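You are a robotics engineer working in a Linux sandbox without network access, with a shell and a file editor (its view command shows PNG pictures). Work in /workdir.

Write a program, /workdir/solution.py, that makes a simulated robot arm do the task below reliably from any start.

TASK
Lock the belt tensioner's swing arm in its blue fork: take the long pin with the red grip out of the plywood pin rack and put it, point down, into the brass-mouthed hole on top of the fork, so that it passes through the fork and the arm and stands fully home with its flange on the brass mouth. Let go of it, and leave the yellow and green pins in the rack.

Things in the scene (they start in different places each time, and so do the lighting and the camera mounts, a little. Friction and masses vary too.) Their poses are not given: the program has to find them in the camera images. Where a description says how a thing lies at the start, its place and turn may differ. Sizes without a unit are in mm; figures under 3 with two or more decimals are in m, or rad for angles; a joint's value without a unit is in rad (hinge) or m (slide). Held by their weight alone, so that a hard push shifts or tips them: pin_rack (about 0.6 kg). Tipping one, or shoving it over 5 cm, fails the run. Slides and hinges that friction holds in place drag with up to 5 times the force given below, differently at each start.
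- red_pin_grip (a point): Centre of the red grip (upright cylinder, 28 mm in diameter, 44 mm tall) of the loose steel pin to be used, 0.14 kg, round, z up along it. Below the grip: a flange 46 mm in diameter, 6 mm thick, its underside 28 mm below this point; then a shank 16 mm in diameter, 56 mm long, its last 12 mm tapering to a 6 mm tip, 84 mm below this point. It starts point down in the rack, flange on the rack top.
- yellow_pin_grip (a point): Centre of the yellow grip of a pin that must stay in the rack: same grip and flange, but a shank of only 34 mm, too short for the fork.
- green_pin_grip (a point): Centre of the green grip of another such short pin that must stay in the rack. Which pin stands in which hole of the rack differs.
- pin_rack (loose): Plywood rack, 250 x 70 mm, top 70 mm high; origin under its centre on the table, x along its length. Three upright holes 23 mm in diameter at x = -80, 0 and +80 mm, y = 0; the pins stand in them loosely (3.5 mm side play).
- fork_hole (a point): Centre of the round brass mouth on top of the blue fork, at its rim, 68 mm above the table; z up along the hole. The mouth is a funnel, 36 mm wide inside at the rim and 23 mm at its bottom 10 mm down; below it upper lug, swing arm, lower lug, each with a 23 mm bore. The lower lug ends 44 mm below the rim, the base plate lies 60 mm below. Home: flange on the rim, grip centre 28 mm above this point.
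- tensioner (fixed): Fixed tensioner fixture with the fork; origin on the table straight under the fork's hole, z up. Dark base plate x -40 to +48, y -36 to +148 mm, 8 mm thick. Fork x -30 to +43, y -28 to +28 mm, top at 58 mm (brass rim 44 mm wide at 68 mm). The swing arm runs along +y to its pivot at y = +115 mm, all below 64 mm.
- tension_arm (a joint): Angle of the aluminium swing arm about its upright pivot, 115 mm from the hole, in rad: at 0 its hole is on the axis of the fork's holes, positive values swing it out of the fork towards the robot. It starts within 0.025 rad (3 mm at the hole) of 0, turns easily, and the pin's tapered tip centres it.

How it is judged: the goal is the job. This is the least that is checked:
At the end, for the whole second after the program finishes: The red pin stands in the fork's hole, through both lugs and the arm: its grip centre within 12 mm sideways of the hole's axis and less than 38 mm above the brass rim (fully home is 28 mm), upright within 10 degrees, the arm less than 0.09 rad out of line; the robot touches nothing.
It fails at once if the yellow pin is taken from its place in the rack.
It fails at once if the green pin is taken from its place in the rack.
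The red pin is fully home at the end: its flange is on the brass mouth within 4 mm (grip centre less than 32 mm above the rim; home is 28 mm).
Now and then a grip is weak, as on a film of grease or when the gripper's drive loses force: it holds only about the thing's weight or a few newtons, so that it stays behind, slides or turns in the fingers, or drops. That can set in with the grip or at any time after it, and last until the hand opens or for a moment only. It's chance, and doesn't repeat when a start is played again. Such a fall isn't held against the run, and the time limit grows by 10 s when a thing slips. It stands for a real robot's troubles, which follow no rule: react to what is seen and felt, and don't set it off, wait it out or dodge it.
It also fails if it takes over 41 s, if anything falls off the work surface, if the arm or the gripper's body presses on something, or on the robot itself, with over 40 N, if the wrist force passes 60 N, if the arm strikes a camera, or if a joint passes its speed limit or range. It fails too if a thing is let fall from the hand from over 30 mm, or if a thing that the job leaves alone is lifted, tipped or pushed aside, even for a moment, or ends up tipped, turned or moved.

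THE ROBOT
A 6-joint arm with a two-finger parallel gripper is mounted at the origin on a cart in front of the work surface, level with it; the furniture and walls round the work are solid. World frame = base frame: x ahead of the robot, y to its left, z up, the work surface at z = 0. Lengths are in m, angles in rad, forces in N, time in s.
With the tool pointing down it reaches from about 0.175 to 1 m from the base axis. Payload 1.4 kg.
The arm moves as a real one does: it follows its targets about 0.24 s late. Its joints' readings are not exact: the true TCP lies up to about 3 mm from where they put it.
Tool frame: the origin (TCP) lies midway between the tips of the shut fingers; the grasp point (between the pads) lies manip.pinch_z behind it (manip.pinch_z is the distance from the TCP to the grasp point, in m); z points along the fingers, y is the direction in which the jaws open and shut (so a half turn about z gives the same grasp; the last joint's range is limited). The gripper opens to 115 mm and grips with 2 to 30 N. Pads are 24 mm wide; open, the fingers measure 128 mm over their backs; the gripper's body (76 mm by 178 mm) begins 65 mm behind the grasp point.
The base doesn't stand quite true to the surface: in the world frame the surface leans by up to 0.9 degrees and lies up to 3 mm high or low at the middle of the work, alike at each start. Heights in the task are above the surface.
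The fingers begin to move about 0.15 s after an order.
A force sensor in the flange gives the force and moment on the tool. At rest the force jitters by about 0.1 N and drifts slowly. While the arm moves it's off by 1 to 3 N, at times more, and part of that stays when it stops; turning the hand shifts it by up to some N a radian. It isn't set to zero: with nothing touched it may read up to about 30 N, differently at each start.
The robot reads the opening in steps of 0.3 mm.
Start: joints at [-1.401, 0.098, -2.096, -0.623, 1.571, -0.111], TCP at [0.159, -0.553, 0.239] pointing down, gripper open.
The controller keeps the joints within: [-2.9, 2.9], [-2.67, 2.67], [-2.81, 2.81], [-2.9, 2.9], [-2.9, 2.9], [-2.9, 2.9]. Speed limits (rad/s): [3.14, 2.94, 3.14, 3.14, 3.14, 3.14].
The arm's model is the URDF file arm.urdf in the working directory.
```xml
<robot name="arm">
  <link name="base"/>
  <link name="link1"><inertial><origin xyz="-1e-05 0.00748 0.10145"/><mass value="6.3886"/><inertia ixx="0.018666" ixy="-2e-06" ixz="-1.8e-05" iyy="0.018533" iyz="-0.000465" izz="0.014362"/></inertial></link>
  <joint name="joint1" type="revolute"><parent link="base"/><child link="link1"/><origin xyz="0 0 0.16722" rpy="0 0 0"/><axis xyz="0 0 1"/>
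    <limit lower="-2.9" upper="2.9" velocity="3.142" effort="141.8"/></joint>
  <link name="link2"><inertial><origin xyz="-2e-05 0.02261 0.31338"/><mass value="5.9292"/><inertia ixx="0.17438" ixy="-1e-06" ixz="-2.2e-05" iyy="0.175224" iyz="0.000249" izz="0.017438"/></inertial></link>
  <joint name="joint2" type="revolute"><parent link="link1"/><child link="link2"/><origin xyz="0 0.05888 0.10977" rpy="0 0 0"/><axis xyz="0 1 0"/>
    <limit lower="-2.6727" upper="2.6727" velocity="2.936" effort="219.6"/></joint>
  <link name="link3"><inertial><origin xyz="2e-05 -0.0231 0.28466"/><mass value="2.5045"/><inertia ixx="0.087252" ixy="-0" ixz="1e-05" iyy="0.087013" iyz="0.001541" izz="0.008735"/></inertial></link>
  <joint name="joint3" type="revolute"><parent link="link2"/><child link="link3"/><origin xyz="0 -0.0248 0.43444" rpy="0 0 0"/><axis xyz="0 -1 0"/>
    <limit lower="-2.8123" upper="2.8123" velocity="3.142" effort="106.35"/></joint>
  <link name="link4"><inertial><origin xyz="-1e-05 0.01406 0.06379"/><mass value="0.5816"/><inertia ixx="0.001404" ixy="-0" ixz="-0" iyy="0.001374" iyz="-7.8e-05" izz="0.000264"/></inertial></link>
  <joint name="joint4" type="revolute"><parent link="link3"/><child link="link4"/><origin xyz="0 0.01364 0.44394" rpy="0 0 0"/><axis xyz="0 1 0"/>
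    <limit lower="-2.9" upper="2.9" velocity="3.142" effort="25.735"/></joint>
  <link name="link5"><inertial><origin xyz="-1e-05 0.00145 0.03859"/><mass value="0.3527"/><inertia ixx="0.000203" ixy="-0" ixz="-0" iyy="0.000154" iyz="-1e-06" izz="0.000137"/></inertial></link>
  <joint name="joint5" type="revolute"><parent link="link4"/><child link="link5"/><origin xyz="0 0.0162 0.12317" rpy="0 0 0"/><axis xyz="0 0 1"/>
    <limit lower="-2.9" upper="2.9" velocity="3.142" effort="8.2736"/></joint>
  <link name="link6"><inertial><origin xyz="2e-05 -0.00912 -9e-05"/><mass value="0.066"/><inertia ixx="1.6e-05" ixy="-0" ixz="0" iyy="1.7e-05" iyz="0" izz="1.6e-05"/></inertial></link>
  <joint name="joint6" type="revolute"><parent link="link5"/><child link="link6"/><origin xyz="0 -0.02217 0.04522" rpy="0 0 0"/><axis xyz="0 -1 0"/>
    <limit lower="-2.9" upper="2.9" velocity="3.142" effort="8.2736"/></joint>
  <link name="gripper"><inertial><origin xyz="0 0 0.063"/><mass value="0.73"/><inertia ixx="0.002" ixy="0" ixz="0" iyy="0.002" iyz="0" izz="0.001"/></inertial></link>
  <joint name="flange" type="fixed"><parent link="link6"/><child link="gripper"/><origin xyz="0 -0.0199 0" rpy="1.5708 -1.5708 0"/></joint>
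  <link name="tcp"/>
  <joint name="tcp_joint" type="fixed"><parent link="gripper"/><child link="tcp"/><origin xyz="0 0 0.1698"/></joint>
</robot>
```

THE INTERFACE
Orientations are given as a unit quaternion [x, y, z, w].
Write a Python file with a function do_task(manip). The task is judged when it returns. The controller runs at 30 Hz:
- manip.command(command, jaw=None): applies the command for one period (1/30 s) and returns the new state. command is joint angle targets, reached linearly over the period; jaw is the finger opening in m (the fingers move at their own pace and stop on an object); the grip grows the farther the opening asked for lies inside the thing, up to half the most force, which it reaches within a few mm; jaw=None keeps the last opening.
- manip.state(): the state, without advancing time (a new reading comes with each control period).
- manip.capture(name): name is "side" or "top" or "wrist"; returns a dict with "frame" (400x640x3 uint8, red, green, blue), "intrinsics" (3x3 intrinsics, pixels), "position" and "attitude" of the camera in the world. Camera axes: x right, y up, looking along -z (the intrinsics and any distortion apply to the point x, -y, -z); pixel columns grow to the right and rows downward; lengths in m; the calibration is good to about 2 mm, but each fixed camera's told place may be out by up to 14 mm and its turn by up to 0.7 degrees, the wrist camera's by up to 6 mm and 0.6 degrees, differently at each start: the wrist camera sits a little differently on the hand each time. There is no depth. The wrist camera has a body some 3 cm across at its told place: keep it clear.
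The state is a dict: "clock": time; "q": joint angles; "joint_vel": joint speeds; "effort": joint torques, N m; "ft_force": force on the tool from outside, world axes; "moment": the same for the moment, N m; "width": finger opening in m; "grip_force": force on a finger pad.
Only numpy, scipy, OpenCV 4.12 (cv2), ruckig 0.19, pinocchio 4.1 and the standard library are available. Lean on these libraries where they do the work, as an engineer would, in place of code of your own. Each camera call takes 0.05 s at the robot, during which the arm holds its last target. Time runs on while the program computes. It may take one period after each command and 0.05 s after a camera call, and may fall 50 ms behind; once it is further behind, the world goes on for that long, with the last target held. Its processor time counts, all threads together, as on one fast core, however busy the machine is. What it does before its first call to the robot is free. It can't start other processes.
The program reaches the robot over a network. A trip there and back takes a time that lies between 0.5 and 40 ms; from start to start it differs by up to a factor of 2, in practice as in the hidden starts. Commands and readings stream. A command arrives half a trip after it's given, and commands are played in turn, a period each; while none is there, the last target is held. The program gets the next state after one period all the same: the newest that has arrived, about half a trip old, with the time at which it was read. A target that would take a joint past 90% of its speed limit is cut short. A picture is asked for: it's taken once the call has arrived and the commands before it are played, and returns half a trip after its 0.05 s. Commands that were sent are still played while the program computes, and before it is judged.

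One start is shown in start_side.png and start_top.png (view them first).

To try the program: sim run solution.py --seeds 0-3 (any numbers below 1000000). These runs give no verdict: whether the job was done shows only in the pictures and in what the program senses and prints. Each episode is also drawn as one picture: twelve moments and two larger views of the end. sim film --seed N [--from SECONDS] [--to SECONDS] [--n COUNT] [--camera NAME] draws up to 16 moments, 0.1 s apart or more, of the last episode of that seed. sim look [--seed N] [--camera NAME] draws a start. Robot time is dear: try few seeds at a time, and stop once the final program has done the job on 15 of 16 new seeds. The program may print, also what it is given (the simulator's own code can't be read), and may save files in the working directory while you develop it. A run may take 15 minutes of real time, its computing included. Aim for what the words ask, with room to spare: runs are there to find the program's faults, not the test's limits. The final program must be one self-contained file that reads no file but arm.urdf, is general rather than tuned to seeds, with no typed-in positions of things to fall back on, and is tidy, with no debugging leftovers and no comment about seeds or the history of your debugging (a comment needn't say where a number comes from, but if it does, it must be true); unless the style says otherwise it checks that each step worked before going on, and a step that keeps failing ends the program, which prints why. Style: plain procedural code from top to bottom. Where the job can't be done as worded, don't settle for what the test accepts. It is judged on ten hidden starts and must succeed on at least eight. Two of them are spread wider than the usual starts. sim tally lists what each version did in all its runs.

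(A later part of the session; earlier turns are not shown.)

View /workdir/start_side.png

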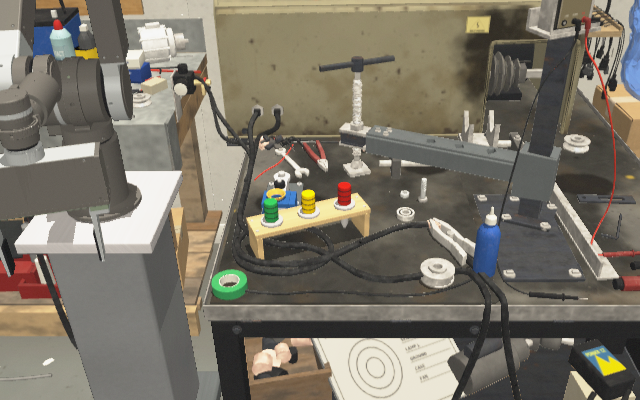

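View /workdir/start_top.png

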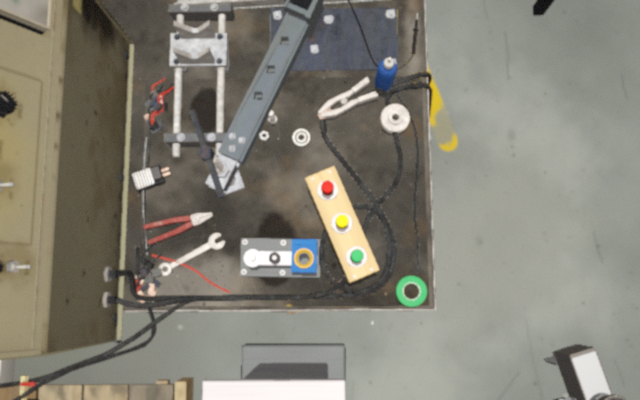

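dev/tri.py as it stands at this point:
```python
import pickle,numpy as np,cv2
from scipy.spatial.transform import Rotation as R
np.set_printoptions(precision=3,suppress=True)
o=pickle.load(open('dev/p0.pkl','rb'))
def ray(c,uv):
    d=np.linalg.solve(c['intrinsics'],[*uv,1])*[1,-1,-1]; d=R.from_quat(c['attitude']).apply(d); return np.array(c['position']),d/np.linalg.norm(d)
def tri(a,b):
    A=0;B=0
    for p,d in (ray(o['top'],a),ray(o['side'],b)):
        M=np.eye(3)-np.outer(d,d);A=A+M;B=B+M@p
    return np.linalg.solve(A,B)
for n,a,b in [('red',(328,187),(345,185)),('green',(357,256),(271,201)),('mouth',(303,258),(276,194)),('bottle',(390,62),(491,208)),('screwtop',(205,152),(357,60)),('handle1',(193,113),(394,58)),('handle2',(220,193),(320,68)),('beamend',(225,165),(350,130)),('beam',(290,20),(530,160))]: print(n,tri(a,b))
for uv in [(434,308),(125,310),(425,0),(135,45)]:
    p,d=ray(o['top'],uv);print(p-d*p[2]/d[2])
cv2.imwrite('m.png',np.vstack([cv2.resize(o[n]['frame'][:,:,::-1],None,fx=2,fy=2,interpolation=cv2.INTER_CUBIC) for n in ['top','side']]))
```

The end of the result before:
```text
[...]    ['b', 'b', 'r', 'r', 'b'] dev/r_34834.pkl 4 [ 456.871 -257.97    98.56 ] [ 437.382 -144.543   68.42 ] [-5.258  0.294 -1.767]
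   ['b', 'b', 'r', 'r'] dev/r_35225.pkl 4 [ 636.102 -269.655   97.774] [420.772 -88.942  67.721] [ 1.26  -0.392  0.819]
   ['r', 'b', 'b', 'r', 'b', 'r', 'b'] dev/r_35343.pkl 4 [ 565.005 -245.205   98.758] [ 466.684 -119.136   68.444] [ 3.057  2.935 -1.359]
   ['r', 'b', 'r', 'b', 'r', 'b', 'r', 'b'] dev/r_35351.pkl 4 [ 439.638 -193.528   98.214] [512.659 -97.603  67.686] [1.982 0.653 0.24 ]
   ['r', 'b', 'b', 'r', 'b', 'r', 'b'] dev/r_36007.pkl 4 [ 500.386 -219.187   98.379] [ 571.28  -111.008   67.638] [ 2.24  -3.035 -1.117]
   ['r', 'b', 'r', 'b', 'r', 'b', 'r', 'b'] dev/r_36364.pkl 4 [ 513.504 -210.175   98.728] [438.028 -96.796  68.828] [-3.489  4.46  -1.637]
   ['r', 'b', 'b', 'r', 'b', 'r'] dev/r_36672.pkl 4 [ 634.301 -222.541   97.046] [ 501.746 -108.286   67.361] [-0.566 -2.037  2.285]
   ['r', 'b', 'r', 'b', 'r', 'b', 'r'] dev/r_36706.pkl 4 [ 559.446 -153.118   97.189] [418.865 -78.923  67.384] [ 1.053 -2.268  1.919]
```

```bash
cd /workdir; r(){ (cat solution.py dev/wrap.py dev/$1.py; echo "$2") > probe.py; sim run probe.py --seeds $3 | grep -v -e drawn -e '^1 run' -e printed; }
r drop T0=.4 105; r drop T0=.3 107;  r drop T0=.4 110
```

```text
seed 105: ran (19.6 s, 0.46 s of it while the program computed)
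  peaks (forces smoothed over 0.04 s; joint_speed as a share of its limit): {'wrist_N': 2.82, 'joint_speed': 0.58}
    7.0 fit_scene: [ 0.4569 -0.258   0.0986] | [ 0.4374 -0.1445  0.0684] | [-5.3  0.3 -1.8] ax [0.001 0.003 1.   ] 
    11.6 pin_in_hand: [  0.7   0.  -14.8] ax [ 0.  0. -1.] 15.0
    12.7 carry_to_fork: None 
    12.8 pin_in_hand: None 0.0
    14.5 let_go:  
    14.5 find_standing_pin: None 
    15.6 fit_loose_pin: [ 470.2 -216.9   17.3] ax [-0.639  0.013  0.769] | 2.0046606167064733 
    16.8 fit_loose_pin: [ 468.4 -216.3   27.7] ax [-0.504  0.034  0.863] | 2.427734099136538 
    16.9 fit_loose_pin: [ 463.  -215.7   18.3] ax [ 0.941 -0.132 -0.312] | 3.161546833608815 
    18.1 fit_loose_pin: [ 466.5 -226.8   47.5] ax [-0.147  0.769 -0.623] | 3.6278212943455026 
    18.2 fit_loose_pin: [ 464.9 -227.6   50.4] ax [-0.056  0.766 -0.64 ] | 3.7318551560175224 
    18.3 fit_loose_pin: [ 465.2 -213.1   23.9] ax [-0.25  -0.168  0.953] | 4.620547605817433 
    Stopped: the wrist camera gets no clear view of the fallen pin.
    dev/r_34834.pkl
seed 107: ran (35.43 s, 0.18 s of it while the program computed)
  peaks (forces smoothed over 0.04 s; joint_speed as a share of its limit): {'wrist_N': 4.4, 'joint_speed': 0.58}
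    7.0 fit_scene: [ 0.5705 -0.2052  0.0983] | [ 0.4894 -0.068   0.0676] | [-2.4  1.7  0.6] ax [-0.005  0.008  1.   ] 
    11.6 pin_in_hand: [  0.    0.2 -12.5] ax [ 0.  0. -1.] 15.0
    12.8 carry_to_fork: None 
    12.9 pin_in_hand: None 0.0
    14.6 let_go:  
    14.6 find_standing_pin: None 
    16.0 fit_loose_pin: [686.6 -56.7  20.6] ax [-0.641  0.761 -0.096] | 0.7505710811063061 
    16.0 search_for_pin: [686.6 -56.7  20.6] ax [-0.641  0.761 -0.096] 
    The pin is not home: its grip is at [ 0.687 -0.057  0.021].
    16.0 choose_lying_grasp: [674.4 -38.9  10.4] ax [ 0.     0.371 -0.928] 
    21.4 reach_down_and_close: True 
    24.2 pin_in_hand: [16.3  0.1 -8.1] ax [-0.908  0.     0.419] 15.0
    24.6 pin_in_hand: [16.3  0.1 -8.2] ax [-0.909  0.     0.418] 13.6
    25.0 pin_in_hand: [16.9  0.2 -9. ] ax [-0.908  0.     0.419] 9.3
    25.4 pin_in_hand: [17.3  0.1 -9.4] ax [-0.909  0.     0.416] 6.7
    25.8 pin_in_hand: [21.9  0.1 -7.2] ax [-0.999  0.    -0.045] 4.9
    26.2 pin_in_hand: [ 3.6  0.2 10.5] ax [ 0.103  0.    -0.995] 3.4
    26.6 pin_in_hand: [ 3.1  0.2 10.9] ax [ 0.113  0.    -0.994] 15.0
    26.6 let_pin_swing_down: [ 3.1  0.2 10.9] ax [ 0.113  0.    -0.994] 
    29.4 carry_to_fork: None 
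    29.4 pin_in_hand: [ 3.4  0.1 10.7] ax [ 0.119  0.    -0.993] 15.0
    32.4 move_until_touch: True [490.2 -63.6 107.9]
    32.4 lower_into_hole: True [490.2 -63.6 107.9]
    34.1 let_go:  
    34.1 find_standing_pin: [489.5 -66.   94.2] ax [0. 0. 1.] 
    The red pin is home in the fork.
    dev/r_33186.pkl
seed 110: ran (42.19 s, 0.27 s of it while the program computed)
  peaks (forces smoothed over 0.04 s; joint_speed as a share of its limit): {'wrist_N': 5.63, 'joint_speed': 0.59}
    7.1 fit_scene: [ 0.5354 -0.2586  0.0996] | [ 0.565  -0.1526  0.0686] | [-1.1  5.4 -2.4] ax [-0.001  0.006  1.   ] 
    11.7 pin_in_hand: [  0.9  -0.3 -14.2] ax [ 0.  0. -1.] 15.0
    12.8 carry_to_fork: None 
    12.9 pin_in_hand: None 0.0
    14.6 let_go:  
    14.6 find_standing_pin: None 
    15.8 fit_loose_pin: [ 553.9 -193.3   70. ] ax [0.062 0.698 0.713] | 0.4894135731646634 
    15.8 search_for_pin: [ 553.9 -193.3   70. ] ax [0.062 0.698 0.713] 
    The pin is not home: its grip is at [ 0.554 -0.193  0.07 ].
    15.8 choose_lying_grasp: [ 555.1 -180.    74.5] ax [ 0.  0. -1.] 
    20.3 reach_down_and_close: True 
    22.1 pin_in_hand: None 0.0
    22.1 let_pin_swing_down: None 
    23.8 let_go:  
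    23.8 find_standing_pin: None 
    25.0 fit_loose_pin: [ 552.8 -193.6   71.2] ax [0.03  0.692 0.722] | 0.5901726002339567 
    25.0 search_for_pin: [ 552.8 -193.6   71.2] ax [0.03  0.692 0.722] 
    The pin is not home: its grip is at [ 0.553 -0.194  0.071].
    25.1 choose_lying_grasp: [ 553.3 -180.4   75.9] ax [ 0.  0. -1.] 
    29.5 reach_down_and_close: True 
    31.3 pin_in_hand: [11.1 -0.2  7.4] ax [-0.41   0.    -0.912] 15.0
    31.7 pin_in_hand: [11.2 -0.3  7.2] ax [-0.406  0.    -0.914] 15.0
    32.1 pin_in_hand: [11.2 -0.3  7.1] ax [-0.403  0.    -0.915] 11.7
    32.5 pin_in_hand: [11.2 -0.3  7.1] ax [-0.398  0.    -0.917] 8.6
    33.0 pin_in_hand: [11.  -0.3  7.3] ax [-0.401  0.    -0.916] 6.6
    33.4 pin_in_hand: [11.1 -0.2  7.1] ax [-0.387  0.    -0.922] 5.3
    33.8 pin_in_hand: [11.  -0.3  7.5] ax [-0.41   0.    -0.912] 15.0
    33.8 let_pin_swing_down: [11.  -0.3  7.5] ax [-0.41   0.    -0.912] 
    34.7 carry_to_fork: None 
    34.8 pin_in_hand: [ 5.  -0.3 12.6] ax [-0.208  0.    -0.978] 15.0
    36.2 pin_in_hand: [ 5.4 -0.3 12.5] ax [-0.239  0.    -0.971] 15.0
    39.1 move_until_touch: True [ 565.6 -150.7  112.1]
    39.1 lower_into_hole: True [ 565.6 -150.7  112.1]
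    40.9 let_go:  
    40.9 find_standing_pin: [ 565.7 -152.7   98.5] ax [0. 0. 1.] 
    The red pin is home in the fork.
    dev/r_32727.pkl
```

```bash
cd /workdir; cat solution.py; awk 'length>100{print FILENAME": "FNR}' solution.py; python -m pyflakes solution.py
```

```text
"""Lock the belt tensioner: move the red pin from its rack into the fork.

The top camera finds the pins and the fork roughly. Wrist pictures from several
hand poses then fix the pin, the fork's mouth and the wrist camera's own mounting
error together. The pin's pose in the fingers is measured after the lift and again
over the fork, and it is seated by feel. A pin that slips is found and taken anew.

Poses are pinocchio SE3. The pin's frame is at the centre of its grip, with z
pointing away from its point. Units are m, rad, N and s unless said otherwise.
"""
import itertools

import cv2
import numpy as np
import pinocchio as pin
import ruckig
from scipy.interpolate import BPoly
from scipy.optimize import least_squares
from scipy.spatial.transform import Rotation

MODEL = pin.buildModelFromUrdf("arm.urdf")
DATA = MODEL.createData()
TCP = MODEL.getFrameId("tcp")
PERIOD = 1 / 30
ARM_LAG = 0.3
UP = np.array([0.0, 0.0, 1.0])

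GRIP_WIDTH = 0.028
SHANK_WIDTH = 0.016
TO_FLANGE = 0.028           # grip centre to the flange's underside
TO_TIP = 0.084              # grip centre to the point
FLANGE_RADIUS = 0.023
RIM_RADIUS = 0.022
RACK_TOP = 0.070
RACK_PITCH = 0.080
RIM_HEIGHT = 0.068

WORK_YAW = -np.pi / 2       # camera to the right, the hand's narrow side to the left
GRASP_DEPTH = 0.013         # fingertips below the centre of an upright grip
TIP_CLEARANCE = 0.020       # point above the rack top while carrying
SAFE_HEIGHT = 0.160         # fingertips clear of the standing pins
JAW_WIDE, JAW_READY, JAW_HOLD = 0.115, 0.046, 0.016
END_STATION, END_OPENING = 0.019, 0.036         # taking a lying pin by the end of its grip
SHANK_STATION, SHANK_OPENING = -0.052, 0.024    # taking it by its shank
JAW_STIFFNESS = 55e3        # N of grip per m of opening asked for inside the thing, at most
ATTEMPTS = 4

# Ranges of hue, saturation and value, as OpenCV counts them.
COLOURS = {
    "red": [((0, 105, 35), (9, 255, 255)), ((171, 105, 35), (180, 255, 255))],
    "yellow": [((23, 120, 70), (36, 255, 255))],
    "green": [((48, 60, 40), (85, 255, 255))],
    "brass": [((12, 80, 80), (32, 255, 255))],
    "blue": [((98, 100, 40), (118, 255, 255))],
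}

# An outline is a convex blob's reach, in pixels, along each of these bearings.
ANGLES = np.linspace(0, 2 * np.pi, 32, endpoint=False)
BEARINGS = np.c_[np.cos(ANGLES), np.sin(ANGLES)]
CIRCLE = np.c_[BEARINGS, np.zeros(len(ANGLES))]

# Where the red shows along the pin, how many pixels measured edges fall short, and the
# mix of red, green and blue that sets each part off from its background.
RED_BOTTOM, RED_TOP = -0.0194, 0.0214
EDGE_INSET = {"red": 1.2, "brass": 0.4}
CONTRAST = {"red": np.float32([1, -1.6, 0.6]), "brass": np.float32([1, 0, -1])}


class StepFailed(Exception):
    """A step did not work; the message says why."""


# ---------------------------------------------------------------- motion

def unit(vector):
    return vector / np.linalg.norm(vector)


def angle_between(a, b):
    return np.arccos(np.clip(unit(a) @ unit(b), -1, 1))


def rotation_between(a, b):
    return Rotation.align_vectors([b], [a])[0].as_matrix()


def at_height(point, z):
    return np.array([point[0], point[1], z])


def upright_at(point):
    return pin.SE3(np.eye(3), np.array(point))


def tilt_of(pose):
    return angle_between(pose.rotation[:, 2], UP)


def pointing_down(yaw=WORK_YAW):
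    return pin.exp3(yaw * UP) @ np.diag([1.0, -1.0, -1.0])


def tcp_pose(q):
    pin.framesForwardKinematics(MODEL, DATA, np.asarray(q))
    return DATA.oMf[TCP].copy()


def solve_joints(position, rotation, q):
    """The joints nearest to q that give the TCP this pose."""
    for _ in range(30):
        pose = tcp_pose(q)
        error = np.r_[position - pose.translation, pin.log3(rotation @ pose.rotation.T)]
        if np.abs(error).max() < 1e-5:
            if np.all(np.abs(q) < MODEL.upperPositionLimit - 0.03):
                return q
            break
        jacobian = pin.computeFrameJacobian(MODEL, DATA, q, TCP, pin.LOCAL_WORLD_ALIGNED)
        q = q + np.linalg.lstsq(jacobian, error, rcond=1e-4)[0]
    raise StepFailed(f"the hand cannot reach {np.round(position, 3)}")


def curve_through(*controls):
    return BPoly(np.array(controls)[:, None], [0, 1])


def plan_path(q, position, rotation=None, via=()):
    """Joints along a line, or a Bezier curve shaped by `via`; also its length and turn."""
    start = tcp_pose(q)
    turn = np.zeros(3) if rotation is None else pin.log3(rotation @ start.rotation.T)
    shares = np.linspace(0, 1, 21)
    curve = curve_through(start.translation, *via, position)
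    path = [q]
    for share in shares[1:]:
        path.append(solve_joints(curve(share), pin.exp3(share * turn) @ start.rotation, path[-1]))
    return np.array(path), np.linalg.norm(curve(shares, 1), axis=1).max(), np.linalg.norm(turn)


def hold(robot, seconds, jaw=None):
    """Keep the arm's target for a while and return the last state."""
    for _ in range(round(seconds / PERIOD)):
        state = robot["manip"].command(robot["q"], jaw)
    return state


def move_until_touch(robot, position, rotation=None, via=(), speed=0.4, jaw=None, limit=15.0):
    """Move the TCP, and stop if the force changes by more than `limit`; True if it did."""
    manip = robot["manip"]
    path, length, turn = plan_path(robot["q"], position, rotation, via)
    shares = np.linspace(0, 1, len(path))
    length = max(length, 1e-3)
    sweep = max(np.abs(np.gradient(path, shares, axis=0)).max(), 1e-3)

    plan, timing = ruckig.InputParameter(1), ruckig.Trajectory(1)
    plan.current_position, plan.target_position = [0.0], [1.0]
    plan.max_velocity = [min(speed / length, 1.9 / sweep)]
    plan.max_acceleration = [min(4 * speed / length, 6.0 / sweep)]
    plan.max_jerk = [8 * plan.max_acceleration[0]]
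    ruckig.Ruckig(1).calculate(plan, timing)

    limit += 8 * turn       # the force sensor's zero shifts as the hand turns
    resting = np.array(manip.state()["ft_force"])
    for t in np.arange(PERIOD, timing.duration + ARM_LAG, PERIOD):
        share = timing.at_time(min(t, timing.duration))[0][0]
        robot["q"] = np.array([np.interp(share, shares, joint) for joint in path.T])
        state = manip.command(robot["q"], jaw)
        if np.linalg.norm(state["ft_force"] - resting) > limit:
            robot["q"] = np.array(state["q"])
            hold(robot, ARM_LAG)
            return True
    return False


def move(robot, position, rotation=None, **options):
    """A move that is meant to touch nothing."""
    if move_until_touch(robot, position, rotation, **options):
        raise StepFailed(f"the hand ran into something on its way to {np.round(position, 3)}")


def rise(robot, z, **options):
    here = tcp_pose(robot["q"]).translation
    if here[2] < z - 0.001:
        move(robot, at_height(here, z), limit=30.0, **options)


# ---------------------------------------------------------------- pictures

def take_picture(robot, name):
    shot = robot["manip"].capture(name)
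    pose = pin.SE3(Rotation.from_quat(shot["attitude"]).as_matrix(), np.array(shot["position"]))
    return {"rgb": shot["frame"], "hsv": cv2.cvtColor(shot["frame"], cv2.COLOR_RGB2HSV),
            "intrinsics": np.array(shot["intrinsics"]),
            "pose": pose * robot["mount"] if name == "wrist" else pose}


def look_from(robot, position, rotation):
    move(robot, position, rotation, jaw=JAW_WIDE)
    hold(robot, 0.2)
    return take_picture(robot, "wrist")


def project(view, points):
    local = (np.atleast_2d(points) - view["pose"].translation) @ view["pose"].rotation
    pixels = (local * [1, -1, -1]) @ view["intrinsics"].T
    return pixels[:, :2] / pixels[:, 2:]


def back_project(view, pixel, z):
    ray = view["pose"].rotation @ (np.linalg.solve(view["intrinsics"], [*pixel, 1]) * [1, -1, -1])
    return view["pose"].translation + ray * (z - view["pose"].translation[2]) / ray[2]


def pixels_per_metre(view, point):
    return view["intrinsics"][0, 0] / abs(view["pose"].actInv(point)[2])


def colour_mask(view, colour):
    return np.any([cv2.inRange(view["hsv"], *bounds) for bounds in COLOURS[colour]], axis=0)


def sample(image, pixels):
    columns, rows = np.clip(np.round(pixels), 0, np.array(image.shape[1::-1]) - 1).astype(int).T
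    return image[rows, columns]


def find_blobs(view, colour):
    """Convex hulls of the patches of a colour that lie wholly in the picture."""
    mask = cv2.morphologyEx(np.uint8(colour_mask(view, colour)), cv2.MORPH_CLOSE, np.ones((4, 4)))
    contours, _ = cv2.findContours(mask, cv2.RETR_EXTERNAL, cv2.CHAIN_APPROX_SIMPLE)
    hulls = [cv2.convexHull(contour)[:, 0] for contour in contours]
    return [hull for hull in hulls if cv2.contourArea(hull) > 50
            and hull.min() > 1 and np.all(hull.max(axis=0) < np.array(mask.shape[::-1]) - 2)]


def blob_centre(blob):
    return np.array(cv2.minAreaRect(blob)[0])


def sized_blobs(view, colour, z, narrowest, longest):
    """Blobs, with their places at height z, that would have a size in this range there."""
    found = []
    for blob in find_blobs(view, colour):
        place = back_project(view, blob_centre(blob), z)
        sides = np.array(cv2.minAreaRect(blob)[1]) / pixels_per_metre(view, place)
        if narrowest < sides.min() and sides.max() < longest:
            found.append((blob, place))
    return found


def trace_outline(view, colour, blob):
    """The blob's sub-pixel outline, taken halfway between its colour and the background's."""
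    corner, far = np.maximum(blob.min(axis=0) - 6, 0), blob.max(axis=0) + 7
    patch = np.float32(view["rgb"][corner[1]:far[1], corner[0]:far[0]]) @ CONTRAST[colour]
    patch = cv2.GaussianBlur(patch, (0, 0), 0.5)
    window = np.ones((5, 5))
    high, low = cv2.dilate(patch, window), cv2.erode(patch, window)
    inside = cv2.fillConvexPoly(np.zeros(patch.shape, np.uint8), np.int32(blob - corner), 1)
    # Glow round a bright part is faint and has no sharp edge.
    solid = (cv2.dilate(inside, window) > 0) & (high > 25) & ((high - low > 25) | (patch > 55))
    level = np.where(solid, patch - (high + low) / 2, -20)
    fine = np.uint8(cv2.resize(np.float32(level), None, fx=4, fy=4) > 0)
    pieces, _ = cv2.findContours(fine, cv2.RETR_EXTERNAL, cv2.CHAIN_APPROX_SIMPLE)
    pieces = [piece[:, 0] for piece in pieces if cv2.contourArea(piece) > 200]
    edge = (np.vstack(pieces) + 0.5) / 4 - 0.5 + corner if pieces else blob
    return (edge @ BEARINGS.T).max(axis=0)


def blobs_near(view, colour, point, reach):
    """The blobs that show within `reach` of a point, largest first."""
    pixel, radius = project(view, point)[0], reach * pixels_per_metre(view, point)
    blobs = [blob for blob in find_blobs(view, colour)
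             if np.linalg.norm(blob_centre(blob) - pixel) < radius]
    return sorted(blobs, key=cv2.contourArea, reverse=True)


def grip_outline(view, point, reach):
    """The outline of the largest red blob near a point, or None."""
    blobs = blobs_near(view, "red", point, reach)
    return trace_outline(view, "red", blobs[0]) if blobs else None


def visible_grip(eye):
    """The ends of the part of the grip that the flange does not hide from `eye` (pin frame)."""
    ring = GRIP_WIDTH / 2 * BEARINGS
    bottom = np.full(len(ring), RED_BOTTOM)
    if eye[2] < RED_BOTTOM:
        # Each line of sight that grazes the flange's edge, at share t of its way to the eye.
        sight = eye[:2] - ring
        a, b = (sight ** 2).sum(axis=1), (sight * ring).sum(axis=1)
        t = (np.sqrt(b ** 2 + a * (FLANGE_RADIUS ** 2 - GRIP_WIDTH ** 2 / 4)) - b) / a
        bottom += (RED_BOTTOM - eye[2]) * t / np.maximum(1 - t, 1e-3)
    return np.r_[np.c_[ring, np.minimum(bottom, RED_TOP)], np.c_[ring, np.full(len(ring), RED_TOP)]]


def outline_error(view, colour, outline, pose):
    eye = pose.actInv(view["pose"].translation)
    points = visible_grip(eye) if colour == "red" else RIM_RADIUS * CIRCLE
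    pixels = project(view, points @ pose.rotation.T + pose.translation)
    return (pixels @ BEARINGS.T).max(axis=0) - EDGE_INSET[colour] - outline


def fit_pose(colour, sightings, guess, tilt_axes=()):
    """Fit a part to (view, outline) pairs; returns its pose and the misfit in pixels."""
    tilts = np.eye(3)[:, list(tilt_axes)]

    def pose_of(x):
        return pin.SE3(guess.rotation @ pin.exp3(tilts @ x[3:]), guess.translation + x[:3])

    def errors(x):
        pose = pose_of(x)
        return np.concatenate([outline_error(view, colour, outline, pose)
                               for view, outline in sightings])

    fit = least_squares(errors, np.zeros(3 + len(tilt_axes)), method="lm", x_scale="jac",
                        ftol=1e-3, max_nfev=100)
    return pose_of(fit.x), np.sqrt(np.mean(fit.fun ** 2))


# ---------------------------------------------------------------- the scene

def find_pins(view):
    """The red, yellow and green grips: the three blobs that are spaced like the rack's holes."""
    choices = [[place for _, place in sized_blobs(view, colour, RACK_TOP + 0.04, 0.018, 0.05)]
               for colour in ("red", "yellow", "green")]
    for places in itertools.product(*choices):
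        gaps = sorted(np.linalg.norm(a - b) for a, b in itertools.combinations(places, 2))
        if np.allclose(gaps, RACK_PITCH * np.array([1, 1, 2]), atol=0.018):
            return np.array([at_height(place, RACK_TOP + TO_FLANGE) for place in places])
    raise StepFailed("the top camera does not show the three pins in their rack")


def find_mouth(view):
    """The fork's mouth: the brass ring with blue around it."""
    blue = colour_mask(view, "blue")
    for _, place in sized_blobs(view, "brass", RIM_HEIGHT, 0.032, 0.056):
        if sample(blue, project(view, place + 0.027 * CIRCLE)).mean() > 0.3:
            return place
    raise StepFailed("the top camera does not show the fork's brass mouth")


def find_fork_axes(view, mouth):
    """The fork's axes, from the sides of its blue block; x is the one nearest the world's x."""
    pixel = project(view, mouth)[0]
    block = min(find_blobs(view, "blue"), key=lambda blob: np.linalg.norm(blob_centre(blob) - pixel))
    corners = [back_project(view, corner, mouth[2]) for corner in cv2.boxPoints(cv2.minAreaRect(block))]
    side = max(np.roll(corners, 1, axis=0) - corners, key=lambda side: unit(side)[0])
    return pin.exp3(np.arctan2(side[1], side[0]) * UP)


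def find_red_clutter(view, grip):
    """Points on the table where something red, other than the pin, shows."""
    pixels = np.argwhere(colour_mask(view, "red"))[::3, ::-1]
    apart = np.linalg.norm(pixels - project(view, grip), axis=1) > 0.04 * pixels_per_metre(view, grip)
    return np.reshape([back_project(view, pixel, 0.01) for pixel in pixels[apart]], (-1, 3))


def sight_part(view, colour, place, tolerance):
    """The outline near a place that has the upright part's shape and size, or None."""
    for blob in blobs_near(view, colour, place, 0.055)[:6]:
        outline = trace_outline(view, colour, blob)
< truncated lines 360-505 >
...ation + lift * axis, speed=0.14, limit=25.0)
    held = pin_in_hand(robot)
    if held is None:
        return None
    slid = held.translation[2] - expected.translation[2]
    if tilt_of(pose) < 0.08 and (slid > 0.006 or robot["manip"].state()["grip_force"] < 6):
        print("The grip is weak: setting the pin back to take it anew.")
        set_into_hole(robot, pose.translation)
        return None
    return held


def carry_to_fork(robot, scene, held):
    """Swing the pin out of the row of short pins and over the fork, or pass above them."""
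    position, rotation = hand_pose_for(held, above_hole(scene["mouth"] + TO_FLANGE * UP))
    if tcp_pose(robot["q"]).translation[2] < position[2] - 0.008:
        rise(robot, position[2], speed=0.2)
    here = tcp_pose(robot["q"]).translation
    for berth in (0.08, 0.13):
        via = here + max(berth - (here - scene["rack"]) @ scene["across"], 0) * scene["across"]
        route = curve_through(here, via, position)(np.linspace(0, 1, 30))
        if np.linalg.norm((route[:, None] - scene["short_pins"])[..., :2], axis=2).min() > 0.042:
            move_until_touch(robot, position, rotation, via=[via], speed=0.35, limit=10.0)
            return
    rise(robot, position[2] + 0.05, speed=0.2)
    move(robot, position + 0.05 * UP, rotation)
    move_until_touch(robot, position, speed=0.1, limit=8.0)


def let_go(robot):
    """Open the fingers and draw back; returns a wrist picture from before and after."""
    hold(robot, 0.5, JAW_READY)
    hand = tcp_pose(robot["q"])
    before = take_picture(robot, "wrist")
    back = max(SAFE_HEIGHT - hand.translation[2], 0.04)
    move(robot, hand.translation - back * hand.rotation[:, 2], speed=0.2, limit=30.0)
    hold(robot, 0.2)
    return [before, take_picture(robot, "wrist")]


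def find_standing_pin(scene, views):
    """The pin's pose if the views show it upright in the fork or in the rack, else None."""
    for place in (scene["mouth"] + TO_FLANGE * UP, scene["grip"]):
        sightings = [(view, grip_outline(view, place, 0.025)) for view in views]
        if all(outline is not None for _, outline in sightings):
            pose, misfit = fit_pose("red", sightings, upright_at(place))
            if misfit < 1.2 and np.linalg.norm(pose.translation - place) < 0.012:
                return pose
    return None


# ---------------------------------------------------------------- a pin that has fallen

def steel_brightness(view, pose):
    """How bright and grey the picture is where this pose puts the flange and the shank."""
    centres = pose.translation - np.outer(np.linspace(0.025, 0.075, 12), pose.rotation[:, 2])
    side = unit(np.cross(pose.rotation[:, 2], centres[0] - view["pose"].translation))
    rim = centres[0] + np.outer(np.linspace(-0.02, 0.02, 18), side)
    _, saturation, value = sample(view["hsv"], project(view, np.vstack([centres, rim]))).T
    return np.mean(np.minimum(value, 130) * (saturation < 40))


def fit_loose_pin(sightings, place):
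    """Fit the pin in any attitude near a place; the steel must show where the fit puts it."""
    starts = [np.eye(3)] + [rotation_between(UP, axis - 0.15 * UP) for axis in CIRCLE[::6]]
    fits = [fit_pose("red", sightings, pin.SE3(start, place), (0, 1)) for start in starts]
    return min(fits, key=lambda fit: fit[1] - np.mean([steel_brightness(view, fit[0])
                                                       for view, _ in sightings]) / 200)


def spot_pin(scene, view):
    """The largest grip-sized red blob that was not there at the start, and its place; or None."""
    fresh = []
    for blob, place in sized_blobs(view, "red", 0.04, 0.014, 0.08):
        on_table = back_project(view, blob_centre(blob), 0.01)
        if np.all(np.linalg.norm(scene["red_clutter"] - on_table, axis=1) > 0.025):
            fresh.append((blob, place))
    return max(fresh, key=lambda found: cv2.contourArea(found[0]), default=None)


def search_for_pin(robot, scene, view):
    """Find the pin wherever it has got to, looking from new places until two views agree."""
    camera_offset = pointing_down() @ robot["camera"].translation
    along = np.cross(UP, scene["across"])
    wide_spots = [(scene["grip"] + scene["mouth"]) / 2, scene["rack"] + 0.1 * along,
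                  scene["rack"] - 0.1 * along]
    side_steps = [0.04 * along, -0.06 * along, -0.07 * scene["across"]]
    sightings, fits, place = [], [], None
    while True:
        found = spot_pin(scene, view)
        if found is not None:
            sighting, place = (view, trace_outline(view, "red", found[0])), found[1]
            fits += [fit_loose_pin([earlier, sighting], place) for earlier in sightings]
            sightings.append(sighting)
        pose, misfit = min(fits, key=lambda fit: fit[1], default=(None, np.inf))
        if misfit < (1.2 if side_steps else 2.0):
            return pose
        if place is not None and side_steps:
            station = at_height(place + side_steps.pop(0) - camera_offset, SAFE_HEIGHT)
        elif place is None and wide_spots:
            station = at_height(wide_spots.pop(0), 0.25)
        else:
            raise StepFailed("the wrist camera gets no clear view of the fallen pin")
        # Left of the fork stand tall things that have not been measured.
        station[1] = min(station[1], scene["mouth"][1] + 0.01)
        view = look_from(robot, station, pointing_down())


def box_points(low, high):
    axes = [np.linspace(a, b, int((b - a) / 0.012) + 2) for a, b in zip(low, high)]
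    return np.array(list(itertools.product(*axes)))


def hand_points(robot, opening):
    """Points on the tapered fingers, the gripper's body and the camera, in the tool frame."""
    finger = box_points((-0.012, opening / 2, -0.066), (0.012, opening / 2 + 0.006, 0.0))
    finger[:, 1] -= 0.1 * finger[:, 2]
    carriage = box_points((-0.016, opening / 2, -0.076), (0.016, opening / 2 + 0.04, -0.066))
    side = np.vstack([finger, carriage])
    body = box_points((-0.038, -0.089, -0.088), (0.038, 0.089, -0.076))
    camera = box_points([-0.018] * 3, [0.018] * 3) + robot["camera"].translation
    return np.vstack([side, side * [1, -1, 1], body, camera])


def clearance(scene, points):
    """The least distance from the points to boxes round the rack, the short pins and the fork."""
    rack_axes = np.c_[np.cross(scene["across"], UP), scene["across"], UP]
    foot, fork_axes = scene["mouth"] - RIM_HEIGHT * UP, scene["fork_axes"]
    boxes = [(at_height(scene["rack"], 0.035), rack_axes, (0.125, 0.035, 0.035)),
             (foot + fork_axes @ (0.0065, 0.0, 0.03), fork_axes, (0.0365, 0.028, 0.03)),
             (foot + fork_axes @ (0.0, 0.08, 0.03), fork_axes, (0.02, 0.055, 0.034)),
             (foot + fork_axes @ (0.004, 0.056, 0.0), fork_axes, (0.044, 0.092, 0.008))]
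    boxes += [(grip, rack_axes, (0.022, 0.022, 0.028)) for grip in scene["short_pins"]]
    return min((np.abs((points - centre) @ axes) - half).max(axis=1).min()
               for centre, axes, half in boxes)


def grasp_across(pose, station, approach, side=1):
    """The hand's pose for taking a lying pin from the side, `station` along its axis."""
    axis = pose.rotation[:, 2]
    y = side * unit(np.cross(approach, axis))
    return pin.SE3(np.c_[np.cross(y, approach), y, approach],
                   pose.translation + station * axis + 0.009 * approach)


def placed(pose, points):
    return points @ pose.rotation.T + pose.translation


def choose_lying_grasp(robot, scene, pose, station, opening):
    """The roomiest grasp across a lying pin with the hand nearly upright; None if none fits."""
    hand = hand_points(robot, opening)
    swept = np.vstack([hand, hand - 0.03 * UP])
    options = []
    for lean_x, lean_y, side in itertools.product(*[np.linspace(-0.6, 0.6, 7)] * 2, (1, -1)):
        grasp = grasp_across(pose, station, unit(np.array([lean_x, lean_y, -1.0])), side)
        points = placed(grasp, swept)
        room = clearance(scene, points)
        lean = angle_between(grasp.rotation[:, 2], -UP)
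        turn = np.linalg.norm(pin.log3(grasp.rotation @ pointing_down().T))
        # Left of the fork stand tall things that have not been measured.
        leftward = max(points[:, 1].max() - scene["mouth"][1] - 0.06, 0)
        if room > 0.002 and points[:, 2].min() > scene["table"]:
            options.append((min(room, 0.01) - 0.008 * lean - 0.001 * turn - 0.25 * leftward, grasp))
    for _, grasp in sorted(options, key=lambda option: -option[0]):
        try:
            plan_path(robot["q"], grasp.translation, grasp.rotation)
            return grasp
        except StepFailed:
            continue
    return None


def back_out(robot, opening):
    """Withdraw from a cramped place without opening the fingers any wider than they went in."""
    hold(robot, 0.25, opening)
    move(robot, tcp_pose(robot["q"]).act(-0.07 * UP), speed=0.2, limit=30.0)


def reach_down_and_close(robot, grasp, opening, width):
    """Feel the way down to a lying pin and close on a part `width` thick; False if missed."""
    approach = grasp.rotation[:, 2]
    back = max(0.14 - grasp.translation[2], 0.08) / -approach[2]
    move(robot, grasp.translation - back * approach, grasp.rotation, jaw=opening)
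    move(robot, grasp.translation - 0.06 * approach, speed=0.12, limit=8.0)
    move_until_touch(robot, grasp.translation, speed=0.035, limit=5.0)
    if holding(hold(robot, 0.45, width - 0.012), width):
        return True
    back_out(robot, opening)
    return False


def choose_shift(robot, scene, pose):
    """A short, free slide for the held pin after which its grip can be reached."""
    body = placed(pose, box_points((-0.014, -0.014, -TO_TIP), (0.014, 0.014, RED_TOP))) + 0.008 * UP
    moving = np.vstack([body, placed(tcp_pose(robot["q"]), hand_points(robot, SHANK_WIDTH))])
    sideways = unit(np.cross(pose.rotation[:, 2], UP))
    next_hands = [placed(grasp_across(pose, END_STATION, unit(lean * sideways - UP)),
                         hand_points(robot, END_OPENING)) for lean in (-0.5, 0, 0.5)]
    # Stay between the rack and the tensioner, where there is sure to be table.
    anchors = np.array([scene["grip"], *scene["short_pins"], scene["mouth"]])[:, :2]
    low, high = anchors.min(axis=0), anchors.max(axis=0) + 0.04

    def merit(shift):
        on_the_way = min(clearance(scene, moving + share * shift) for share in (0.33, 0.67, 1))
        room = max(clearance(scene, hand + shift) for hand in next_hands)
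        end = (pose.translation + shift)[:2]
        stray = np.linalg.norm(end - np.clip(end, low, high))
        return 2 * min(on_the_way, 0.003) + min(room, 0.01) - stray - 0.03 * np.linalg.norm(shift)

    return max(np.vstack([reach * CIRCLE for reach in (0.025, 0.05, 0.08, 0.12)]), key=merit)


def draw_pin_clear(robot, scene, pose):
    """Take a pin whose grip is hemmed in by its shank, and lay it where there is more room."""
    grasp = choose_lying_grasp(robot, scene, pose, SHANK_STATION, SHANK_OPENING)
    if grasp is None:
        raise StepFailed("the pin has fallen where the fingers have no room to take it")
    if not reach_down_and_close(robot, grasp, SHANK_OPENING, SHANK_WIDTH):
        return
    raised = tcp_pose(robot["q"]).translation + 0.008 * UP
    move(robot, raised, speed=0.05)
    if holding(robot["manip"].state(), SHANK_WIDTH):
        move_until_touch(robot, raised + choose_shift(robot, scene, pose), speed=0.07, limit=6.0)
        move_until_touch(robot, at_height(tcp_pose(robot["q"]).translation, scene["table"] + 0.015),
                         speed=0.03, limit=3.5)
    back_out(robot, SHANK_OPENING)


def let_pin_swing_down(robot):
    """Ease the grip until the pin's weight turns it point down; its pose in the hand, or None."""
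    jaw = robot["manip"].state()["width"] - 0.0005
    for force in np.linspace(2.8, 1.4, 10):
        state = hold(robot, 0.35, jaw)
        held = pin_in_hand(robot)
        if held is None:
            return None
        if swing_of(held) < 0.4:
            break
        jaw += (state["grip_force"] - force) / JAW_STIFFNESS
    hold(robot, 0.35, JAW_HOLD)
    held = pin_in_hand(robot)
    if held is not None and swing_of(held) > 0.8:
        raise StepFailed("the pin does not swing point down in the fingers")
    return held


def settle_on_table(scene, pose):
    """Height and slope are seen poorly: keep those of a low pin to what the table allows."""
    if pose.translation[2] > scene["table"] + 0.042:
        return pose
    axis = pose.rotation[:, 2]
    rotation = rotation_between(axis, at_height(axis, max(axis[2], -0.12))) @ pose.rotation
    height = np.clip(pose.translation[2] - scene["table"], 0.018, 0.022)
    return pin.SE3(rotation, at_height(pose.translation, scene["table"] + height))


def take_lying_pin(robot, scene, pose):
    """Pick a fallen pin up by its top end; returns its pose in the hand, or None."""
    if tilt_of(pose) > 2.5:
        raise StepFailed("the pin has landed on its head")
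    pose = settle_on_table(scene, pose)
    grasp = choose_lying_grasp(robot, scene, pose, END_STATION, END_OPENING)
    if grasp is None:
        draw_pin_clear(robot, scene, pose)
        return None
    if not reach_down_and_close(robot, grasp, END_OPENING, GRIP_WIDTH):
        return None
    approach = grasp.rotation[:, 2]
    move(robot, grasp.translation + 0.105 * approach / approach[2], speed=0.15)
    if angle_between(approach, -UP) > 0.01:
        move(robot, tcp_pose(robot["q"]).translation, rotation_between(approach, -UP) @ grasp.rotation)
    return let_pin_swing_down(robot)


# ---------------------------------------------------------------- the job

def is_home(scene, pose):
    offset = pose.translation - scene["mouth"] - TO_FLANGE * UP
    return np.linalg.norm(offset[:2]) < 0.007 and abs(offset[2]) < 0.004 and tilt_of(pose) < 0.12


def lock_tensioner(robot):
    scene = survey(robot)
    pose = upright_at(scene["grip"])
    for _ in range(ATTEMPTS):
        if tilt_of(pose) < 0.55:
            held = take_standing_pin(robot, scene, pose)
        else:
            held = take_lying_pin(robot, scene, pose)
        if held is not None:
            carry_to_fork(robot, scene, held)
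            set_into_hole(robot, scene["mouth"] + TO_FLANGE * UP)
        views = let_go(robot)
        pose = find_standing_pin(scene, views)
        if pose is None:
            pose = search_for_pin(robot, scene, views[-1])
        if is_home(scene, pose):
            return
        print(f"The pin is not home: its grip is at {np.round(pose.translation, 3)}.")
    raise StepFailed(f"the pin is still not home after {ATTEMPTS} attempts")


def do_task(manip):
    robot = {"manip": manip, "q": np.array(manip.state()["q"]), "mount": pin.SE3.Identity()}
    try:
        lock_tensioner(robot)
        print("The red pin is home in the fork.")
    except StepFailed as reason:
        print(f"Stopped: {reason}.")
solution.py: 343
solution.py: 344
solution.py: 352
solution.py: 776
```

```bash
cd /workdir; python - <<'E'
s=open('solution.py').read()
s=s.replace('''    pixel = project(view, mouth)[0]
    block = min(find_blobs(view, "blue"), key=lambda blob: np.linalg.norm(blob_centre(blob) - pixel))
    corners = [back_project(view, corner, mouth[2]) for corner in cv2.boxPoints(cv2.minAreaRect(block))]
''','''    pixel = project(view, mouth)[0]
    block = min(find_blobs(view, "blue"), key=lambda b: np.linalg.norm(blob_centre(b) - pixel))
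    box = cv2.boxPoints(cv2.minAreaRect(block))
    corners = [back_project(view, corner, mouth[2]) for corner in box]
''')
s=s.replace('''    apart = np.linalg.norm(pixels - project(view, grip), axis=1) > 0.04 * pixels_per_metre(view, grip)
    return np.reshape([back_project(view, pixel, 0.01) for pixel in pixels[apart]], (-1, 3))''','''    gaps = np.linalg.norm(pixels - project(view, grip), axis=1) / pixels_per_metre(view, grip)
    return np.reshape([back_project(view, pixel, 0.01) for pixel in pixels[gaps > 0.04]], (-1, 3))''')
s=s.replace('''        move(robot, tcp_pose(robot["q"]).translation, rotation_between(approach, -UP) @ grasp.rotation)''','''        upright = rotation_between(approach, -UP) @ grasp.rotation
        move(robot, tcp_pose(robot["q"]).translation, upright)''')
s=s.replace("curve_through","bezier").replace("# Stay between the rack and the tensioner, where there is sure to be table.","# Stay close to the rack and the tensioner, away from the table's edges.")
s=s.replace("JAW_STIFFNESS = 55e3        # N of grip per m of opening asked for inside the thing, at most","JAW_STIFFNESS = 55e3        # about the most N of grip per m of opening asked inside the pin")
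open('solution.py','w').write(s)
E
sed -n 355,510p solution.py; sed -i "s/^for n,a,b in .*/for n,a,b in [('bottle',(394,58),(488.5,210)),('handle',(222,192),(318,71))]:print(n,tri(a,b))/" dev/tri.py; python dev/tri.py | head -2; sim run solution.py --seeds 2000-2003
```

```text


def sight_part(view, colour, place, tolerance):
    """The outline near a place that has the upright part's shape and size, or None."""
    for blob in blobs_near(view, colour, place, 0.055)[:6]:
        outline = trace_outline(view, colour, blob)
        pose, misfit = fit_pose(colour, [(view, outline)], upright_at(place))
        if misfit < tolerance and abs(pose.translation[2] - place[2]) < 0.025:
            return outline
    return None


def fit_scene(sightings, grip, mouth):
    """Fit the grip, the mouth and the wrist camera's mounting error to all sightings."""
    def unpack(x):
        return grip + x[:3], mouth + x[3:6], pin.SE3(pin.exp3(x[9:]), x[6:9])

    def errors(x):
        new_grip, new_mouth, mount = unpack(x)
        poses = {"red": upright_at(new_grip), "brass": upright_at(new_mouth)}
        seen = [outline_error(dict(view, pose=view["pose"] * mount), colour, outline, poses[colour])
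                for view, colour, outline in sightings]
        expected = np.r_[x[[2, 5]] / 0.003, (x[2] - x[5]) / 0.0015, x[6:9] / 0.004, x[9:] / 0.006]
        return np.r_[np.concatenate(seen) / 1.5, expected]

    fit = least_squares(errors, np.zeros(12), x_scale="jac", ftol=1e-4)
    if np.std(fit.fun) > 1.0:
        raise StepFailed("the wrist pictures do not agree on where the pin and the fork are")
    return unpack(fit.x)


def survey(robot):
    """Measure the scene and calibrate the wrist camera."""
    top = take_picture(robot, "top")
    grips, mouth = find_pins(top), find_mouth(top)
    fork_axes, clutter = find_fork_axes(top, mouth), find_red_clutter(top, grips[0])
    rough = {"red": grips[0], "brass": mouth}
    # The part under the hand, the hand's height and its turn. The turn is what tells the
    # camera's mounting error from the parts' places. Spares make up for spoilt views.
    stations = [("brass", 0.24, 0.0), ("brass", 0.15, 0.0), ("red", 0.17, 1.3), ("red", 0.16, 0.0)]
    spares = [("brass", 0.19, 0.4), ("brass", 0.17, -0.4), ("red", 0.19, 0.9), ("red", 0.15, -0.6)]
    sightings, clear_views = [], {"red": 0, "brass": 0}
    for below, height, turn in stations + spares:
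        if clear_views[below] == 2:
            continue
        view = look_from(robot, at_height(rough[below], height), pointing_down(WORK_YAW + turn))
        for colour, place in rough.items():
            # The part that is off to the side may be half hidden by a finger.
            outline = sight_part(view, colour, place, 1.3 if colour == below else 0.5)
            if outline is not None:
                sightings.append((view, colour, outline))
                clear_views[colour] += colour == below
    for colour, count in clear_views.items():
        if count < 2:
            raise StepFailed(f"the wrist camera did not get two clear views of the {colour} part")

    grip, mouth, robot["mount"] = fit_scene(sightings, grips[0], mouth)
    robot["camera"] = tcp_pose(robot["manip"].state()["q"]).actInv(view["pose"]) * robot["mount"]
    top_error = grips[0] - grip
    grips = grips - top_error
    across = np.cross(UP, unit(grips[1] - grips[2]))
    return {"mouth": mouth, "fork_axes": fork_axes, "table": mouth[2] - RIM_HEIGHT,
            "grip": grip, "short_pins": grips[1:], "rack": grips.mean(axis=0),
            "across": across * np.sign(across @ (mouth - grips.mean(axis=0))),
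            "red_clutter": clutter - top_error}


# ---------------------------------------------------------------- the pin in the hand

def holding(state, width=GRIP_WIDTH):
    return abs(state["width"] - width) < 0.004


def pin_in_hand(robot):
    """The pin's pose in the tool frame, or None if the hand no longer has it."""
    # The pads keep the pin in the tool's x-z plane, so it can only have swung about y.
    starts = [pin.SE3(pin.exp3(np.array([0, np.pi + swing, 0])), np.zeros(3))
              for swing in (0.0, -0.7, 0.7, -1.5, 1.5)]
    for _ in range(ATTEMPTS):
        view = dict(take_picture(robot, "wrist"), pose=robot["camera"])
        if not holding(robot["manip"].state()):
            return None
        outline = grip_outline(view, np.zeros(3), 0.05)
        if outline is not None:
            fits = [fit_pose("red", [(view, outline)], start, (1,)) for start in starts]
            held, misfit = min(fits, key=lambda fit: fit[1])
            if swing_of(held) < 0.08:
                # So small a swing is within the fit's error; the place fits better without it.
                held, misfit = fit_pose("red", [(view, outline)], starts[0])
            if misfit < 2.0 and np.linalg.norm(held.translation) < 0.045:
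                return held
        hold(robot, 0.2, JAW_HOLD)
    raise StepFailed("the fingers hold something, but the wrist camera does not show the pin")


def swing_of(held):
    """How far the pin has swung out of line with the fingers."""
    return angle_between(held.rotation[:, 2], -UP)


def hand_pose_for(held, grip):
    """The position and rotation of the hand that hold the pin upright with its grip at a place."""
    rotation = rotation_between(pointing_down() @ held.rotation[:, 2], UP) @ pointing_down()
    return grip - rotation @ held.translation, rotation


def above_hole(seat):
    """Where the grip is with the point just clear of the hole in which it would be at `seat`."""
    return seat + (TO_TIP - TO_FLANGE + TIP_CLEARANCE) * UP


def lower_into_hole(robot, held, seat):
    """Lower the pin until its flange rests on the hole's mouth; False if it is blocked."""
    position, rotation = hand_pose_for(held, seat)
    if move_until_touch(robot, position + 0.006 * UP, rotation, speed=0.06, limit=8.0):
        return tcp_pose(robot["q"]).translation[2] < position[2] + 0.025
    move_until_touch(robot, position - 0.005 * UP, speed=0.01, limit=3.5)
    return True


def set_into_hole(robot, seat):
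    """Line the pin up by sight and put it in; returns once it is down or has left the hand."""
    for _ in range(ATTEMPTS + 1):
        held = pin_in_hand(robot)
        if held is None:
            return
        position, rotation = hand_pose_for(held, above_hole(seat))
        hand = tcp_pose(robot["q"])
        point = hand.act(held.act(-TO_TIP * UP))
        if np.linalg.norm((point - seat)[:2]) > 0.004 or tilt_of(hand * held) > 0.1:
            rise(robot, position[2], speed=0.15)
            move(robot, position, rotation, speed=0.2)
        elif lower_into_hole(robot, held, seat):
            return
        else:
            rise(robot, position[2], speed=0.12)
    raise StepFailed("the pin will not go down the hole")


def take_standing_pin(robot, scene, pose):
    """Draw the pin out of the hole it stands in; returns its pose in the hand, or None."""
    axis = pose.rotation[:, 2] if tilt_of(pose) > 0.08 else UP
    rotation = rotation_between(UP, axis) @ pointing_down()
    grasp = pin.SE3(rotation, pose.translation - GRASP_DEPTH * axis)
    move(robot, pose.translation + 0.04 * axis, rotation, jaw=JAW_READY)
    move(robot, grasp.translation + 0.03 * axis, speed=0.1, limit=8.0)
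    move_until_touch(robot, grasp.translation, speed=0.06, limit=6.0)
    if not holding(hold(robot, 0.55, JAW_HOLD)):
        return None
    expected = tcp_pose(robot["q"]).actInv(pose)
    lift = max(above_hole(scene["grip"])[2] - pose.translation[2], 0.02)
    move(robot, grasp.translation + lift * axis, speed=0.14, limit=25.0)
    held = pin_in_hand(robot)
    if held is None:
        return None
    slid = held.translation[2] - expected.translation[2]
bottle [ 0.84  -0.262  0.146]
handle [0.525 0.073 0.302]
seed 2000: ran (11.62 s)
  peaks (forces smoothed over 0.04 s; joint_speed as a share of its limit): {'wrist_N': 0.94, 'joint_speed': 0.59}
  printed:
    Stopped: the wrist camera did not get two clear views of the red part.
seed 2001: ran (18.87 s)
  peaks (forces smoothed over 0.04 s; joint_speed as a share of its limit): {'wrist_N': 10.63, 'joint_speed': 0.58}
  printed:
    The red pin is home in the fork.
seed 2002: ran (18.98 s)
  peaks (forces smoothed over 0.04 s; joint_speed as a share of its limit): {'wrist_N': 9.59, 'joint_speed': 0.58}
  printed:
    The red pin is home in the fork.
seed 2003: ran (19.53 s)
  peaks (forces smoothed over 0.04 s; joint_speed as a share of its limit): {'wrist_N': 10.82, 'joint_speed': 0.58}
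  printed:
    The red pin is home in the fork.
seed 2000 drawn, picture: /workdir/pics/film_39_2000.png
seed 2001 drawn, picture: /workdir/pics/film_39_2001.png
seed 2002 drawn, picture: /workdir/pics/film_39_2002.png
seed 2003 drawn, picture: /workdir/pics/film_39_2003.png
4 run
```

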